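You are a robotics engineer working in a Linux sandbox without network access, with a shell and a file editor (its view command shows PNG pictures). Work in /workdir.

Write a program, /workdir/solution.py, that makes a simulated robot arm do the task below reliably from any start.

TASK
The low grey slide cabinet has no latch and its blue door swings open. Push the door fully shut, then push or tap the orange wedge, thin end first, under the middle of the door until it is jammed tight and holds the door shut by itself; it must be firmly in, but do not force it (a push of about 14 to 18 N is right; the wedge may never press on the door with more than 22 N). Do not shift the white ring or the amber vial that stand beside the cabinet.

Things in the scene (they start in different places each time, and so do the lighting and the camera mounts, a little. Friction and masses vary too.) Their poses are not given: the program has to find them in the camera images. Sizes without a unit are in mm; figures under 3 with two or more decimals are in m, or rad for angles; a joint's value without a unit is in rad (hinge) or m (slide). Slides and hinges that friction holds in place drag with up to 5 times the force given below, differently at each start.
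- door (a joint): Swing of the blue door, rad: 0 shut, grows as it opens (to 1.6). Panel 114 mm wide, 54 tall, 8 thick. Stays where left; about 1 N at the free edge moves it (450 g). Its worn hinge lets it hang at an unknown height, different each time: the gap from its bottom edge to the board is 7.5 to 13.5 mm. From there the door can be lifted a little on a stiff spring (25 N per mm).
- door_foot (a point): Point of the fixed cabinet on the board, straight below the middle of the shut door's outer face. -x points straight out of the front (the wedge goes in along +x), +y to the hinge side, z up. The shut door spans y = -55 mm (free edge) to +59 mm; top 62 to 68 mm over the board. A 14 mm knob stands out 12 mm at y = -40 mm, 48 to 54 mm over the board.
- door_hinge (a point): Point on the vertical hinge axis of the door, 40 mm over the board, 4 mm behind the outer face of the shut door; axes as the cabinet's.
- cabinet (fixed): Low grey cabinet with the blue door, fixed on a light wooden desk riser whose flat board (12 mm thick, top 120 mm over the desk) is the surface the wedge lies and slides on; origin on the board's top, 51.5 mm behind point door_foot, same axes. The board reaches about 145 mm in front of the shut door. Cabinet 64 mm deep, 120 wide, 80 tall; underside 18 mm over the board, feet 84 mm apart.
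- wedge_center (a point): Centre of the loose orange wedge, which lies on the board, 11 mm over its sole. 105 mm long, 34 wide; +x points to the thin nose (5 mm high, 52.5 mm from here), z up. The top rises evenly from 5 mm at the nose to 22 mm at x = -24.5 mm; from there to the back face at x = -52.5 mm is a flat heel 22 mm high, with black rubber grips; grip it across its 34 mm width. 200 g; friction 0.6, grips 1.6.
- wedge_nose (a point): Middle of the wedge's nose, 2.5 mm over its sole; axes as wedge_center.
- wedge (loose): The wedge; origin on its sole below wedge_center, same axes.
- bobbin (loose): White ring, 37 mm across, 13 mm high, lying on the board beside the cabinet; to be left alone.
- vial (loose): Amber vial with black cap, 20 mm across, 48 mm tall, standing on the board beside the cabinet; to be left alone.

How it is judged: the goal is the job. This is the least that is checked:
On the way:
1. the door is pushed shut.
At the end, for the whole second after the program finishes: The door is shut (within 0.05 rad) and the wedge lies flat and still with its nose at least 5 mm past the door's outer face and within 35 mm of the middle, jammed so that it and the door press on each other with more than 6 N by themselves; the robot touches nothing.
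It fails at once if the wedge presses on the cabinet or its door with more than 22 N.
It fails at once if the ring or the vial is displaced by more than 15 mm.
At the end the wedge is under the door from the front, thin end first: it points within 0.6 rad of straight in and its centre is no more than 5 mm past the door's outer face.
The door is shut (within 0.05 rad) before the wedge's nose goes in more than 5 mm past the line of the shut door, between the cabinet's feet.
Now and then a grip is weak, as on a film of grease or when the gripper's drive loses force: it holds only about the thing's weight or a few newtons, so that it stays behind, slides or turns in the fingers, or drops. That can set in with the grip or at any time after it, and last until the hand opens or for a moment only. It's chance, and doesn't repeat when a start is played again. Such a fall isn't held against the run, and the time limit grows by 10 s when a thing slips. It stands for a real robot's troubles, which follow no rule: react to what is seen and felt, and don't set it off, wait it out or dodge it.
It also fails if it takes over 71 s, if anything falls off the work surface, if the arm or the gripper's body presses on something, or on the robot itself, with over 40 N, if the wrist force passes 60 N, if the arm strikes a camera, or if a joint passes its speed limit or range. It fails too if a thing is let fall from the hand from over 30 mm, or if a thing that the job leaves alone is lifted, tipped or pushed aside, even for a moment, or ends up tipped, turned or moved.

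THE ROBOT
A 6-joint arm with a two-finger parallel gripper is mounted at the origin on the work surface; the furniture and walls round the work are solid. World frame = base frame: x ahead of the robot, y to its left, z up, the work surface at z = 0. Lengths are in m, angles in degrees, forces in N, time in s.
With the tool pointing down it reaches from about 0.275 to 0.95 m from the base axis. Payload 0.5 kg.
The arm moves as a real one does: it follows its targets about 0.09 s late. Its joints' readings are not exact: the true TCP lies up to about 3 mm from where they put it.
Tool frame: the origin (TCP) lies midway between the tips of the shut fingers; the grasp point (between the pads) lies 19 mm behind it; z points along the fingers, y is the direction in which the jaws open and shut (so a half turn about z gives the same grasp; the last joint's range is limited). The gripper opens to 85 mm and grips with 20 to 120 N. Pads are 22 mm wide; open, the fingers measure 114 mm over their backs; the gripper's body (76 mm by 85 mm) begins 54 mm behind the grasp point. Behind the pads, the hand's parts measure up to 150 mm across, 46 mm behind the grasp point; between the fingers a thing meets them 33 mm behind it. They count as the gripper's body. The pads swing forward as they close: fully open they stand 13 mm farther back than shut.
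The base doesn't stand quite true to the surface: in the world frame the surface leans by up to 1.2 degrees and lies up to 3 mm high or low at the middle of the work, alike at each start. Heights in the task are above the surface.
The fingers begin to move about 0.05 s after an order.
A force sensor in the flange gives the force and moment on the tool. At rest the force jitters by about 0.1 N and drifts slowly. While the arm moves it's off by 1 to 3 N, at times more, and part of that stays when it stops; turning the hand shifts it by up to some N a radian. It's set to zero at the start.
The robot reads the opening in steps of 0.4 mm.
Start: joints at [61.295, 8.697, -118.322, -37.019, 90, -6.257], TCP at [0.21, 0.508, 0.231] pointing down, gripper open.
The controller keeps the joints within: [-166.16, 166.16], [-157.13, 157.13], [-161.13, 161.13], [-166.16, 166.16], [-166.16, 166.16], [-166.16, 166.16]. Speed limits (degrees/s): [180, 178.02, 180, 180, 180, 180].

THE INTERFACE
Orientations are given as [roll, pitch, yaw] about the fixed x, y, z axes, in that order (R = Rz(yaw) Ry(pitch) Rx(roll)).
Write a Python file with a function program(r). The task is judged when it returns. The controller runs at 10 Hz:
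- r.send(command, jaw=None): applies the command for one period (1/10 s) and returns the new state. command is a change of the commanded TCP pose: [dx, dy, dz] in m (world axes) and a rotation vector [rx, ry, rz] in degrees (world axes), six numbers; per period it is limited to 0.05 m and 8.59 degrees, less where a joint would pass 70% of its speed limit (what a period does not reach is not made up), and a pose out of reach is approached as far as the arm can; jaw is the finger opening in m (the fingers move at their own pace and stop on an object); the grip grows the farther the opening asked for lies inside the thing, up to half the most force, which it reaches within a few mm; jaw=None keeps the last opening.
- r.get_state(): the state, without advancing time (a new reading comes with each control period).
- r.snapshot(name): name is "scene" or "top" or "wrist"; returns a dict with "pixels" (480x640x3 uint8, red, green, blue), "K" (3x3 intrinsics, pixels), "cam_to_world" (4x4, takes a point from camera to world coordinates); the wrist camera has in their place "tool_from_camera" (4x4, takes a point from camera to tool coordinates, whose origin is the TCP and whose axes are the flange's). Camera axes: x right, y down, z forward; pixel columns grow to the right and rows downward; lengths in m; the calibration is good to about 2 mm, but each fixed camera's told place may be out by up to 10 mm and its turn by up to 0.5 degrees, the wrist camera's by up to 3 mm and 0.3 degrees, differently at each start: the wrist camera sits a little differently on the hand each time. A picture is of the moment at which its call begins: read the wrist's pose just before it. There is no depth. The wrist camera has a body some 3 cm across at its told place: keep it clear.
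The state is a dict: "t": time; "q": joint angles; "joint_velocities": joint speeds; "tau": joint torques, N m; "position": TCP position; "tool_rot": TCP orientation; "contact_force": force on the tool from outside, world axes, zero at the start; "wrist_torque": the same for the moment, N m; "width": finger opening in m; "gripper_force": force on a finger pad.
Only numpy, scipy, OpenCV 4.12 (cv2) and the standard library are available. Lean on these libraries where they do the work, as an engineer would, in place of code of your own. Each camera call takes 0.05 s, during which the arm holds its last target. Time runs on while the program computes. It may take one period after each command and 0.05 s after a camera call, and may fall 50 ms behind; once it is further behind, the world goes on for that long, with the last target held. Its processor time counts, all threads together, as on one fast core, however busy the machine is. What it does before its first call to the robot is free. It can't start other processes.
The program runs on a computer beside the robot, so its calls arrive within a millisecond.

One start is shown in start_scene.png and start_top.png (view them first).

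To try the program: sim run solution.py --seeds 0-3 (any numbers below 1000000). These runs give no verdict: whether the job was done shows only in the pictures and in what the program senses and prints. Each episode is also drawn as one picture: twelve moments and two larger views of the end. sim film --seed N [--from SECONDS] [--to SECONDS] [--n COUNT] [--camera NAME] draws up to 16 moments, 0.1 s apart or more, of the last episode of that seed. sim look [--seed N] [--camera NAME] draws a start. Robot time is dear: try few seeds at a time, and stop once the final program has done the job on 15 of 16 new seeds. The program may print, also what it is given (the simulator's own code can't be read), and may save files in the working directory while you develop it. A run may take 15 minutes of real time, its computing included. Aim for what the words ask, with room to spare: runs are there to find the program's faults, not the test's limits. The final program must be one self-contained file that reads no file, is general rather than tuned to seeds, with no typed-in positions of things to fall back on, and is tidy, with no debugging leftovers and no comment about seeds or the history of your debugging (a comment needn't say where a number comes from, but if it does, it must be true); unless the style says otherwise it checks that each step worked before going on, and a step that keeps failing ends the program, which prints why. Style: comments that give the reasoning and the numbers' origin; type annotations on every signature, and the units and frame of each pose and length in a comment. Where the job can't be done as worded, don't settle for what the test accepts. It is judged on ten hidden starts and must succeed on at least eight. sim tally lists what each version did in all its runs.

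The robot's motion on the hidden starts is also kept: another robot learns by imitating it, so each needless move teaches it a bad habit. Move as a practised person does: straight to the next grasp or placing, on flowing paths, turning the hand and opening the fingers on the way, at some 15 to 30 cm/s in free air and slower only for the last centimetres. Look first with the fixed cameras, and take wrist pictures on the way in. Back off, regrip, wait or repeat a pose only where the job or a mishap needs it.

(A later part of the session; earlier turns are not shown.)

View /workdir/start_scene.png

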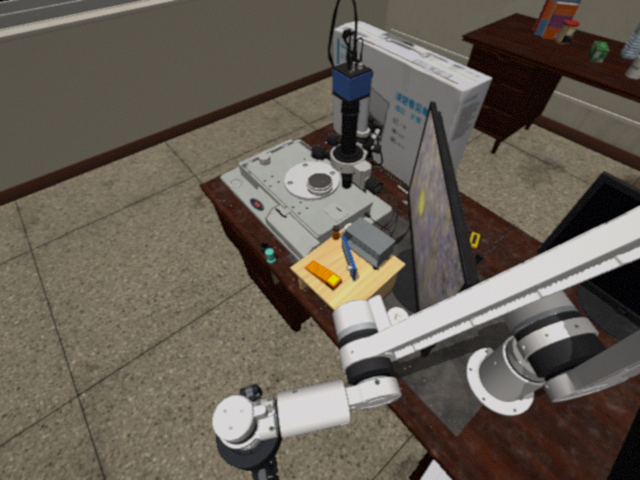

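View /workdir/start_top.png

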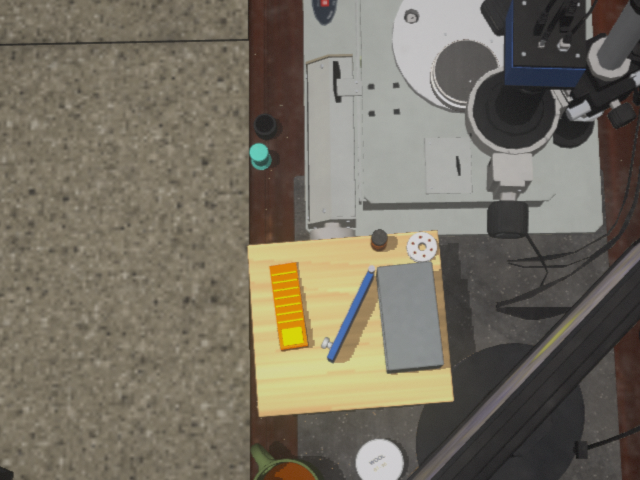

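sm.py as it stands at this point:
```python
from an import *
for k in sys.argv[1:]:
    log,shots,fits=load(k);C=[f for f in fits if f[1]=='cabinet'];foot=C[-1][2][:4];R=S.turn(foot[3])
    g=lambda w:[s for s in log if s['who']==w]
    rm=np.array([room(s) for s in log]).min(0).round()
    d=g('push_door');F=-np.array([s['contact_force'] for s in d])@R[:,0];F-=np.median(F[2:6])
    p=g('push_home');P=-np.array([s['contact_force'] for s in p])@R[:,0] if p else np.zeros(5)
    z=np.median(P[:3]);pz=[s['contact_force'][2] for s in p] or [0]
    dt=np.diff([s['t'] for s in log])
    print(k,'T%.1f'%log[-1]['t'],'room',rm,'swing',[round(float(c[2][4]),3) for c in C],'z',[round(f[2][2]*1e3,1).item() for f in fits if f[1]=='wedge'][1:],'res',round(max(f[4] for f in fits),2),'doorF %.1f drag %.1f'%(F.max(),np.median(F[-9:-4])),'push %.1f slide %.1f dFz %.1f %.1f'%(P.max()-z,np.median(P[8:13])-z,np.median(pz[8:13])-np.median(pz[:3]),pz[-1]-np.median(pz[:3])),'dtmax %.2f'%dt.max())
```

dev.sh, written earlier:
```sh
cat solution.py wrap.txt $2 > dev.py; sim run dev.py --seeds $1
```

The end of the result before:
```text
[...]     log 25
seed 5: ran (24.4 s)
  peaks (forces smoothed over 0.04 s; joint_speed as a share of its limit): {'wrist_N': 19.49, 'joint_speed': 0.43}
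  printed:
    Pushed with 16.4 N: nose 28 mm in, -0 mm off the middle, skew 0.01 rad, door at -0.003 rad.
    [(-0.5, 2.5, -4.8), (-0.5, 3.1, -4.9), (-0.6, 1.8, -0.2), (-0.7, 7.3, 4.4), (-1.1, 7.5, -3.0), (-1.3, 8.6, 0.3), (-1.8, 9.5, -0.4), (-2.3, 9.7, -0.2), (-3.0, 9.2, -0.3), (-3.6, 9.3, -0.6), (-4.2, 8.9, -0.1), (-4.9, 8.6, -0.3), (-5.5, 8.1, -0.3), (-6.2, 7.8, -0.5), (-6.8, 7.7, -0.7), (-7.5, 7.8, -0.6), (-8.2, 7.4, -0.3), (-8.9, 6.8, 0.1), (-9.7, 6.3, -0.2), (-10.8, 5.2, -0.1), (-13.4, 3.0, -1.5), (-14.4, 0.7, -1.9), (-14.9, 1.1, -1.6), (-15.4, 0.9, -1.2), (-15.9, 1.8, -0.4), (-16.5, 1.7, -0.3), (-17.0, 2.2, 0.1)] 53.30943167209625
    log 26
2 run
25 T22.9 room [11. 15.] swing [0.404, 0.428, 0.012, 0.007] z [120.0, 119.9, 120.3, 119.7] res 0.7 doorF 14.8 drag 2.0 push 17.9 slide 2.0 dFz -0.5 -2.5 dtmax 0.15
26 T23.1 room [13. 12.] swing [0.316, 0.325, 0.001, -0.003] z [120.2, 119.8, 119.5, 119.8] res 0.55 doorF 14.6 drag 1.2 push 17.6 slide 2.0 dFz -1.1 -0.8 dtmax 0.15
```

```bash
cd /workdir; cat > inj1.txt <<'E'
_send=_Rec.send;_n=[0]
def _s2(s,c,jaw=None):
    if s.log and s.log[-1]['who']=='carry_wedge': _n[0]+=1
    if 9<=_n[0]<=11: jaw=.06;_n[0]+= s.log[-1]['who']!='carry_wedge'
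    st=_send(s,c,jaw);f=_s._getframe(1);names=[]
    while f: names.append(f.f_code.co_name);f=f.f_back
    s.log[-1]['who']=[n for n in names if n not in('step','glide','move')][0]
    return st
_Rec.send=_s2
_pp=Job.poke_pose;_pd=Job.push_door;_k=[0]
def _pd2(self):
    _k[0]+=1
    if _k[0]==1: Job.poke_pose=lambda s,sw,so=0.:_pp(s,sw,so+(.034 if sw==0 else 0))
    _pd(self);Job.poke_pose=_pp
Job.push_door=_pd2
E
cat > inj2.txt <<'E'
_sn=_Rec.snapshot;_c=[0]
def _sn2(s,n):
    sh=_sn(s,n)
    if _s._getframe(2).f_code.co_name=='observe':
        _c[0]+=1
        if _c[0]%2: sh=dict(sh,pixels=sh['pixels']*0)
    return sh
_Rec.snapshot=_sn2
E
sh dev.sh 6 inj1.txt| grep -v picture;sh dev.sh 7 inj2.txt| grep -v picture; python3 sm.py 27 28;  python3 an.py 28 jam_wedge; python3 an.py 27 all | tail -n +35 | head -110
```

View /workdir/m.png

```text
seed 6: ran (20.35 s, 0.05 s of it while the program computed)
  peaks (forces smoothed over 0.04 s; joint_speed as a share of its limit): {'wrist_N': 19.03, 'joint_speed': 0.42}
  printed:
    The wedge is slipping; setting it down to look again.
    Pushed with 16.9 N: nose 18 mm in, -4 mm off the middle, skew 0.01 rad, door at 0.006 rad.
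    log 27
1 run
seed 7: ran (18.35 s, 0.05 s of it while the program computed)
  peaks (forces smoothed over 0.04 s; joint_speed as a share of its limit): {'wrist_N': 16.08, 'joint_speed': 0.43}
  printed:
    Pushed with 16.7 N: nose 17 mm in, -2 mm off the middle, skew 0.01 rad, door at 0.001 rad.
    log 28
1 run
27 T19.0 room [22. 26.] swing [0.312, 0.328, 0.209, 0.014, 0.006] z [120.6, 120.7, 120.5, 120.3, 121.8, 120.2] res 0.65 doorF 15.0 drag 2.4 push 16.2 slide 1.9 dFz -0.3 0.4 dtmax 0.15
28 T17.0 room [17. 20.] swing [0.408, 0.421, 0.007, 0.001] z [120.3, 120.3, 120.7, 119.9] res 0.49 doorF 15.4 drag 2.1 push 16.2 slide 1.3 dFz -1.4 -0.8 dtmax 0.15
0 0.0 wedge [ 0.5072  0.1829  0.1199 -0.0161] 0.45 0.024
0 0.0 cabinet [ 0.4766  0.0662  0.12   -1.6942  0.4078  0.0105] 0.49 0.128
2 3.45 wedge [ 0.5006  0.1802  0.1203 -0.0225] 0.3 0.028
2 3.45 cabinet [ 0.4681  0.0619  0.1203 -1.6942  0.421   0.0105] 0.18 0.04
4 7.85 wedge [ 0.5011  0.181   0.1203 -0.0264] 0.19 0.036
4 7.85 cabinet [ 0.469   0.062   0.1203 -1.6942  0.0068  0.0105] 0.1 0.04
9 12.1 wedge [ 0.4764  0.1309  0.1207 -1.6994] 0.15 0.024
11 17.0 wedge [ 0.4736  0.0995  0.1199 -1.6862] 0.14 0.016
11 17.0 cabinet [ 0.4712  0.0642  0.1199 -1.6942  0.0007  0.0105] 0.29 0.032
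12.25 jam_wedge   [-102.8   -0.8   32.5] c  3.6 [  0. 359. 263.] F [ 3.  -2.2  0.2] w52.1 g0 [29. 27.]
12.35 jam_wedge   [-103.9   -1.    33.9] c  5.8 [  0. 357. 262.] F [ 3.7 -2.7 -0.6] w52.1 g0 [35. 34.]
12.45 jam_wedge   [-110.1   -0.1   36.8] c  7.4 [  0. 354. 262.] F [ 3.7 -3.1  1.5] w52.1 g0 [46. 49.]
12.55 jam_wedge   [-117.9    0.1   35.7] c  8.0 [  0. 349. 262.] F [ 2.8 -3.1 -0.2] w52.1 g0 [59. 69.]
12.65 jam_wedge   [-125.5   -0.2   32.1] c  7.6 [  0. 345. 262.] F [ 0.8 -3.1  0.3] w52.1 g0 [71. 89.]
12.75 jam_wedge   [-132.    -0.3   27.6] c  6.6 [  0. 341. 263.] F [ 2.  -2.3  0.6] w52.1 g0 [ 81. 107.]
12.85 jam_wedge   [-136.7   -0.4   22.8] c  5.2 [  0. 338. 263.] F [ 1.  -3.2 -0.1] w52.1 g0 [ 87. 120.]
12.95 jam_wedge   [-139.4   -0.7   18.1] c  3.5 [  0. 336. 263.] F [ 1.3 -3.2  0.8] w46.2 g0 [ 90. 128.]
13.05 jam_wedge   [-140.6   -1.6   14. ] c  1.3 [  0. 335. 263.] F [ 1.6 -2.7  0.3] w31.3 g0 [ 92. 131.]
15.65 jam_wedge   [-94.6  -2.1  12.5] c  2.0 [  0. 335. 263.] F [-12.   -3.4  -0.3] w12.0 g7 [68. 91.]
15.75 jam_wedge   [-94.6  -2.2  12.5] c  4.5 [  0. 335. 263.] F [-10.8  -2.1  -0.5] w12.0 g6 [68. 91.]
15.85 jam_wedge   [-94.9  -3.2  12.7] c  5.4 [  0. 335. 263.] F [-0.6 -2.5 -0.8] w12.0 g1 [69. 92.]
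15.95 jam_wedge   [-98.3  -3.2  14.4] c  5.5 [  0. 335. 263.] F [ 2.7 -3.3  0.3] w12.0 g0 [71. 96.]
16.05 jam_wedge   [-104.1   -2.4   17.3] c  6.3 [  0. 335. 263.] F [ 2.6 -3.6  1.4] w12.0 g0 [ 75. 101.]
16.15 jam_wedge   [-108.7   -2.9   20. ] c  7.9 [  0. 335. 263.] F [ 1.3 -2.6  0.3] w12.0 g0 [ 78. 106.]
16.25 jam_wedge   [-111.7   -3.3   27.1] c  9.7 [  0. 335. 263.] F [ 1.5 -3.2 -1.3] w12.0 g0 [ 82. 108.]
16.35 jam_wedge   [-113.7   -2.8   38.3] c 10.5 [  0. 335. 263.] F [ 2.5 -3.3 -2.2] w12.0 g0 [ 85. 109.]
16.45 jam_wedge   [-114.8   -2.3   49.9] c  9.1 [  0. 335. 263.] F [ 2.2 -2.   0.4] w12.0 g0 [ 89. 110.]
16.55 jam_wedge   [-115.2   -2.    58.8] c  4.1 [  0. 335. 263.] F [ 1.  -1.7  0.3] w12.0 g0 [ 91. 110.]
 2.45 push_door   [-79.6  -6.2  71.1] c 15.4 [331.  10.   0.] F [ 3.1  0.8 -0. ] w0.0 g0 [100. 111.]
 2.55 push_door   [-68.7   0.9  63.6] c 13.5 [331.   9. 359.] F [3.6 1.7 1.2] w0.0 g0 [ 98. 109.]
 2.65 push_door   [-58.7   5.1  56.3] c 11.3 [330.  10. 358.] F [3.8 1.6 1.3] w0.0 g0 [ 94. 106.]
 2.75 push_door   [-49.6   5.7  49.1] c  8.9 [330.  10. 358.] F [ 3.7  1.5 -0.8] w0.0 g0 [ 89. 101.]
 2.85 push_door   [-41.9   5.2  44.6] c  6.6 [330.  10. 358.] F [ 3.1  1.3 -0.4] w0.0 g0 [85. 96.]
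 2.95 push_door   [-35.6   3.7  41.4] c  6.3 [330.  10. 358.] F [ 3.1  1.1 -1.1] w0.0 g0 [81. 91.]
 3.05 push_door   [-30.1   1.1  39.4] c  4.1 [330.  10. 357.] F [ 2.9  1.8 -0.3] w0.0 g0 [77. 85.]
 3.15 push_door   [-27.8  -1.5  40.4] c  3.2 [330.  10. 357.] F [2.  1.4 0. ] w0.0 g0 [75. 81.]
 3.25 push_door   [-28.3  -2.6  42.3] c  6.0 [330.  10. 357.] F [ 3.6  1.5 -0.2] w-0.0 g0 [75. 80.]
 3.35 push_door   [-33.3  -5.7  42.3] c  6.9 [330.  10. 357.] F [3.  2.2 0.2] w-0.0 g0 [76. 82.]
 3.45 push_door   [-39.3  -9.   41.7] c  2.8 [330.  10. 358.] F [3.4 1.3 0.1] w-0.0 g0 [77. 85.]
 3.55 push_door   [-42.5  -8.6  42.8] c  1.6 [330.  10. 358.] F [ 4.   1.8 -0.6] w-0.0 g0 [79. 87.]
 3.65 push_door   [-42.6  -8.4  43. ] c  1.6 [330.  10. 358.] F [ 3.9  1.9 -0.7] w-0.0 g0 [79. 87.]
 3.75 push_door   [-42.5  -8.3  43. ] c  1.6 [330.  10. 358.] F [ 3.9  1.6 -0.7] w-0.0 g0 [79. 87.]
 3.85 push_door   [-41.4  -7.5  43.2] c  1.6 [330.  10. 358.] F [ 3.1  1.1 -1.2] w-0.0 g0 [78. 87.]
 3.95 push_door   [-39.4  -6.4  43.7] c  1.6 [330.  10. 358.] F [ 2.8  1.9 -0.7] w-0.0 g0 [78. 86.]
 4.05 push_door   [-37.   -6.8  43.5] c  1.6 [330.  10. 358.] F [ 3.   1.6 -0.3] w-0.0 g0 [77. 84.]
 4.15 push_door   [-34.8  -7.3  43.3] c  1.6 [330.  10. 358.] F [ 3.1  2.  -0.7] w-0.0 g0 [76. 82.]
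 4.25 push_door   [-32.9  -7.4  43.2] c  1.6 [330.  10. 358.] F [ 2.8  2.  -0.4] w-0.0 g0 [75. 80.]
 4.35 push_door   [-31.1  -7.5  43.2] c  1.6 [330.  10. 358.] F [ 2.4  1.4 -0.2] w-0.0 g0 [74. 79.]
 4.45 push_door   [-29.5  -7.6  43.1] c  1.6 [330.  10. 358.] F [ 2.1  1.7 -0.6] w-0.0 g0 [73. 78.]
 4.55 push_door   [-28.2  -7.6  43.1] c  1.6 [330.  10. 358.] F [0.8 0.5 0.2] w-0.0 g1 [72. 76.]
 4.65 push_door   [-26.7  -7.8  43. ] c  1.6 [330.  10. 358.] F [0.8 0.6 0.1] w-0.0 g1 [71. 75.]
 4.75 push_door   [-24.9  -7.8  43. ] c  1.6 [330.  10. 358.] F [1.1 0.4 0. ] w-0.0 g1 [71. 74.]
 4.85 push_door   [-23.2  -7.8  43. ] c  1.6 [330.  10. 358.] F [ 0.5  0.5 -0.3] w-0.0 g1 [70. 72.]
 4.95 push_door   [-21.5  -7.8  43. ] c  1.6 [330.  10. 358.] F [ 0.6  0.4 -0.4] w-0.0 g1 [69. 71.]
 5.05 shut_door   [-20.6  -7.8  43.2] c  3.2 [330.  10. 358.] F [ 1.6  0.8 -1.2] w-0.0 g1 [68. 70.]
 5.15 shut_door   [-24.1  -7.5  44.7] c  7.9 [332.   9. 357.] F [ 3.2  2.2 -1.6] w-0.0 g0 [68. 68.]
 5.25 shut_door   [-31.6  -7.1  48.1] c 10.5 [334.   8. 356.] F [ 3.7  1.  -1.4] w-0.0 g0 [68. 65.]
 5.35 shut_door   [-41.5  -6.7  52.1] c 11.4 [338.   7. 356.] F [ 3.7  2.6 -1.4] w-0.0 g0 [66. 61.]
 5.45 shut_door   [-52.2  -6.4  55.6] c 11.2 [342.   6. 354.] F [3.9 2.6 0. ] w-0.0 g0 [64. 55.]
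 5.55 shut_door   [-62.9  -6.2  57.7] c 10.2 [345.   5. 353.] F [4.2 2.1 2.1] w5.8 g0 [60. 50.]
 5.65 shut_door   [-72.8  -6.   58.1] c  9.1 [349.   3. 352.] F [2.9 1.7 0.6] w20.7 g0 [55. 44.]
 5.75 shut_door   [-81.4  -6.   56.6] c  8.1 [352.   2. 352.] F [3.4 0.5 0.5] w35.7 g0 [49. 38.]
 5.85 shut_door   [-88.6  -5.7  55.2] c  7.6 [355.   1. 351.] F [4.2 1.1 0.4] w50.6 g0 [43. 34.]
 6.00 push_door   [-94.4  -6.   50.3] c  5.4 [357.   1. 350.] F [3.3 1.5 0. ] w46.2 g0 [38. 30.]
 6.10 push_door   [-95.8  -5.5  45.7] c  2.9 [357.   1. 350.] F [3.6 1.1 1.4] w31.3 g0 [36. 31.]
 6.20 push_door   [-92.7  -7.1  39.4] c  4.6 [356.   1. 350.] F [2.8 0.5 0.5] w16.4 g0 [37. 33.]
 6.30 push_door   [-88.   -6.7  37.1] c  7.1 [353.   2. 351.] F [2.9 1.4 0. ] w1.5 g0 [43. 41.]
 6.40 push_door   [-81.1  -5.   37.4] c  8.9 [349.   4. 352.] F [ 2.5  0.5 -0. ] w0.0 g0 [51. 50.]
 6.50 push_door   [-72.3  -3.7  38. ] c 10.1 [345.   5. 353.] F [ 2.5  1.2 -0.5] w0.0 g0 [60. 61.]
 6.60 push_door   [-62.5  -2.6  38.9] c 10.5 [341.   6. 354.] F [ 4.2  1.7 -0.8] w0.0 g0 [67. 70.]
 6.70 push_door   [-52.4  -2.   39.9] c 10.1 [337.   8. 355.] F [ 2.1  1.6 -1.2] w0.0 g0 [73. 77.]
 6.80 push_door   [-42.8  -1.8  40.7] c  9.0 [333.   9. 356.] F [2.6 2.2 0.6] w0.0 g0 [76. 82.]
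 6.90 push_door   [-35.4  -2.3  41.3] c  7.1 [331.  10. 357.] F [ 4.   1.2 -0.7] w0.0 g0 [76. 83.]
 7.00 push_door   [-30.2  -1.4  42.4] c  8.0 [330.  10. 358.] F [2.8 1.1 0.5] w0.0 g0 [76. 82.]
 7.10 push_door   [-22.7  -3.7  41.5] c  7.0 [330.  10. 358.] F [ 2.6  1.1 -0.1] w0.0 g0 [72. 77.]
 7.20 push_door   [-16.4  -6.2  41.9] c  4.0 [330.  10. 358.] F [ 1.3  3.5 -1.6] w-0.0 g1 [68. 69.]
 7.30 push_door   [-12.6  -8.   42.7] c  1.7 [330.  10. 358.] F [ 1.3  2.5 -0.2] w-0.0 g1 [65. 64.]
 7.40 push_door   [-10.8  -8.5  43.1] c  1.6 [330.  10. 358.] F [ 1.1  2.9 -0.9] w-0.0 g1 [64. 62.]
 7.50 push_door   [-9.2 -8.6 42.9] c  1.6 [330.  10. 358.] F [ 1.4  1.4 -1.2] w-0.0 g1 [63. 61.]
 7.60 push_door   [-7.5 -8.7 42.8] c  1.6 [330.  10. 358.] F [ 1.3  0.9 -0.6] w-0.0 g1 [62. 60.]
 7.70 push_door   [-6.  -8.8 42.8] c  1.6 [330.  10. 358.] F [-1.5  0.5  0.3] w-0.0 g2 [61. 59.]
 7.80 push_door   [-5.  -8.8 42.9] c  1.6 [330.  10. 358.] F [-5.1 -0.9  0.2] w-0.0 g4 [60. 58.]
 7.90 push_door   [-4.4 -8.8 43. ] c  1.6 [330.  10. 358.] F [-8.3 -1.2  0.5] w-0.0 g6 [60. 57.]
 8.00 push_door   [-3.7 -8.8 43. ] c  1.6 [330.  10. 358.] F [-11.4  -1.4   0.5] w-0.0 g7 [59. 56.]
 8.10 shut_door   [-3.9 -8.8 43.1] c  3.1 [331.  10. 358.] F [-10.3  -0.7  -0.8] w-0.0 g7 [59. 55.]
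 8.20 shut_door   [-5.9 -8.7 44.1] c  8.0 [331.  10. 357.] F [-0.6  1.3 -3.8] w-0.0 g2 [59. 54.]
 8.30 shut_door   [-11.4  -8.2  46.9] c 11.0 [333.   9. 357.] F [ 4.4  1.1 -1.8] w-0.0 g0 [59. 52.]
 8.40 shut_door   [-21.5  -7.3  50.6] c 12.4 [336.   8. 356.] F [ 3.2  1.6 -0.7] w-0.0 g0 [59. 50.]
 8.50 shut_door   [-32.9  -6.6  54. ] c 12.7 [340.   7. 355.] F [ 3.2  1.2 -0.4] w-0.0 g0 [59. 48.]
 8.60 shut_door   [-44.5  -5.9  56.5] c 12.2 [343.   5. 354.] F [3.3 0.8 0.1] w5.8 g0 [57. 45.]
 8.70 shut_door   [-55.7  -5.2  57.7] c 11.2 [346.   4. 353.] F [3.9 1.9 1.7] w20.7 g0 [54. 41.]
 8.80 shut_door   [-65.8  -4.6  57.6] c  9.9 [349.   3. 352.] F [ 3.7  2.  -0.4] w35.7 g0 [50. 38.]
 8.90 shut_door   [-75.1  -4.2  56.6] c  8.8 [352.   2. 351.] F [4.  1.2 0.1] w50.6 g0 [46. 34.]
 9.00 shut_door   [-83.2  -3.4  55.7] c  7.9 [355.   1. 351.] F [3.  2.1 1.3] w52.1 g0 [42. 31.]
 9.15 grip_wedge  [-90.9  -3.7  50.6] c  7.7 [357.   1. 350.] F [3.3 1.1 1. ] w52.1 g0 [37. 29.]
 9.25 grip_wedge  [-96.1  -3.   45.6] c  8.3 [358.   0. 350.] F [4.1 1.4 0.6] w52.1 g0 [34. 28.]
 9.35 grip_wedge  [-99.7  -3.1  37.7] c  9.5 [359.   0. 350.] F [ 2.9  2.6 -0.1] w52.1 g0 [30. 27.]
 9.45 grip_wedge  [-102.    -3.1   28.3] c  9.9 [359.   0. 350.] F [2.9 1.6 0.2] w52.1 g0 [27. 27.]
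 9.55 grip_wedge  [-103.1   -3.3   18.4] c  8.3 [  0.   0. 349.] F [2.7 1.5 0.4] w52.1 g0 [24. 27.]
 9.65 grip_wedge  [-103.9   -3.8   10.1] c  3.6 [  0.   0. 349.] F [ 2.8  2.2 -0.3] w52.1 g0 [23. 27.]
 9.75 grip_wedge  [-104.8   -4.5    5.9] c  0.4 [  0.   0. 349.] F [ 3.9  1.6 -0.3] w46.2 g0 [22. 27.]
 9.85 grip_wedge  [-106.1   -4.5    6.1] c  0.8 [  0.   0. 350.] F [ 5.8 -4.3 13.4] w32.8 g60 [22. 28.]
 9.95 grip_wedge  [-106.1   -4.5    6.1] c  1.2 [  0.   0. 350.] F [ 7.3 -2.7 10. ] w32.8 g60 [22. 28.]
10.10 carry_wedge [-106.1   -4.9    6.1] c  1.4 [  0.   0. 350.] F [2.6 3.8 2.8] w32.8 g59 [22. 28.]
10.20 carry_wedge [-105.9   -6.4    6.5] c  1.6 [  0.   0. 349.] F [ 3.6  2.1 -1.2] w32.8 g60 [22. 27.]
10.30 carry_wedge [-106.    -7.1    8.1] c  1.7 [  0.   0. 348.] F [ 3.7  2.2 -1.6] w32.8 g60 [23. 27.]
10.40 carry_wedge [-105.8   -7.5    9.9] c  1.6 [  0.   0. 346.] F [ 3.4  1.  -1.8] w32.8 g60 [23. 27.]
10.50 carry_wedge [-105.8   -7.6   11.5] c  1.5 [  0.   0. 343.] F [ 2.7  1.7 -1.5] w32.8 g60 [23. 27.]
10.60 carry_wedge [-105.9   -7.5   12.9] c  1.2 [  0.   0. 339.] F [ 4.2  1.8 -1.8] w32.8 g60 [23. 27.]
10.75 carry_wedge [-105.9   -7.4   14.2] c  1.0 [  0.   0. 333.] F [ 5.6  1.3 -2.5] w32.8 g60 [23. 27.]
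10.85 carry_wedge [-105.9   -7.4   14.7] c  0.7 [  0.   0. 327.] F [ 4.9  1.8 -1.5] w32.8 g60 [24. 27.]
10.95 carry_wedge [-105.9   -7.3   15.2] c  0.6 [  0.   0. 319.] F [ 5.1  0.2 -1.4] w32.8 g60 [24. 27.]
11.05 carry_wedge [-106.    -7.1   15.4] c  0.7 [  0.   0. 311.] F [ 4.9 -0.3  0.1] w38.6 g0 [24. 27.]
11.15 put_down    [-106.1   -6.7   15.7] c  0.3 [  0.   0. 305.] F [ 4.8  1.7 -0.2] w53.1 g0 [24. 27.]
11.25 put_down    [-106.1   -6.7   15.7] c  0.0 [  0.   0. 302.] F [ 5.4  0.3 -0.3] w60.1 g0 [24. 27.]
11.35 open_jaw    [-105.9   -6.2   15.9] c  0.0 [  0.   0. 301.] F [ 5.2  0.3 -0.2] w60.1 g0 [24. 27.]
11.45 open_jaw    [-105.3   -5.1   16.5] c  0.0 [  0.   0. 301.] F [ 5.3  0.2 -0.2] w54.2 g0 [24. 27.]
11.55 line_up_wed [-104.7   -4.3   17.1] c  3.5 [  0.   0. 301.] F [ 5.2  0.4 -0. ] w52.1 g0 [25. 27.]
11.65 line_up_wed [-104.1   -4.6   20.4] c  8.4 [  0.   0. 301.] F [ 5.9  0.5 -0.9] w52.1 g0 [25. 27.]
11.75 line_up_wed [-104.    -4.1   29.6] c 10.1 [  0.   0. 301.] F [ 5.6  1.3 -0.1] w52.1 g0 [28. 27.]
11.85 line_up_wed [-104.1   -3.1   41. ] c  8.4 [  0.   0. 301.] F [5.5 1.7 0.7] w52.1 g0 [31. 27.]
11.95 line_up_wed [-104.2   -2.6   49.5] c  3.5 [  0.   0. 301.] F [6.2 0.5 0. ] w52.1 g0 [33. 27.]
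12.10 grip_wedge  [-104.    -3.1   52.1] c  0.8 [  0.   0. 301.] F [ 5.4 -0.1 -0.5] w52.1 g0 [34. 27.]
12.20 grip_wedge  [-103.9   -3.3   52. ] c  4.1 [  0.   0. 302.] F [ 5.4  0.4 -0.2] w52.1 g0 [34. 27.]
12.30 grip_wedge  [-104.6   -1.1   51.5] c  7.3 [  1.   0. 304.] F [5.4 1.  1.5] w52.1 g0 [34. 28.]
12.40 grip_wedge  [-104.7   -0.6   44.8] c  9.2 [  1.   0. 306.] F [4.8 0.4 1.8] w52.1 g0 [32. 28.]
12.50 grip_wedge  [-104.9   -1.6   35. ] c  9.6 [  0.   0. 308.] F [4.9 1.2 0.5] w52.1 g0 [29. 28.]
12.60 grip_wedge  [-105.6   -2.6   24.7] c  8.6 [  0.   0. 309.] F [6.6 1.4 0.6] w52.1 g0 [26. 28.]
12.70 grip_wedge  [-106.3   -4.6   14.5] c  6.2 [  0.   0. 310.] F [ 5.  -0.4  0.3] w52.1 g0 [24. 28.]
12.80 grip_wedge  [-106.9   -6.2    7.3] c  2.4 [  0.   0. 311.] F [ 4.9 -0.4  0. ] w52.1 g0 [23. 28.]
12.90 grip_wedge  [-107.3   -6.7    4.9] c  0.4 [  0.   0. 311.] F [ 4.5  0.7 -0.1] w46.2 g0 [22. 28.]
13.00 grip_wedge  [-107.6   -6.5    5.2] c  0.8 [  0.   0. 311.] F [4.8 2.2 4.9] w32.8 g62 [22. 28.]
13.10 grip_wedge  [-107.6   -6.5    5.2] c  1.2 [  0.   0. 311.] F [6.3 0.1 5.8] w32.8 g62 [22. 28.]
13.25 carry_wedge [-107.3   -7.5    5.4] c  2.1 [  0.   0. 311.] F [ 5.3  1.  -1.8] w32.8 g62 [22. 28.]
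13.35 carry_wedge [-107.    -8.5    7.1] c  3.0 [  0.   0. 310.] F [ 5.6  0.9 -1.9] w32.8 g61 [22. 27.]
13.45 carry_wedge [-106.8   -9.2   10. ] c  2.8 [  0.   0. 307.] F [ 5.6  0.6 -2.3] w32.8 g61 [22. 27.]
13.60 carry_wedge [-106.6   -9.8   12.4] c  2.1 [  0.   0. 302.] F [ 4.3  0.4 -2.4] w32.8 g61 [22. 26.]
13.70 carry_wedge [-106.7   -9.5   13.5] c  1.4 [  0.   0. 296.] F [ 5.7 -0.2 -2.3] w32.8 g61 [23. 27.]
```

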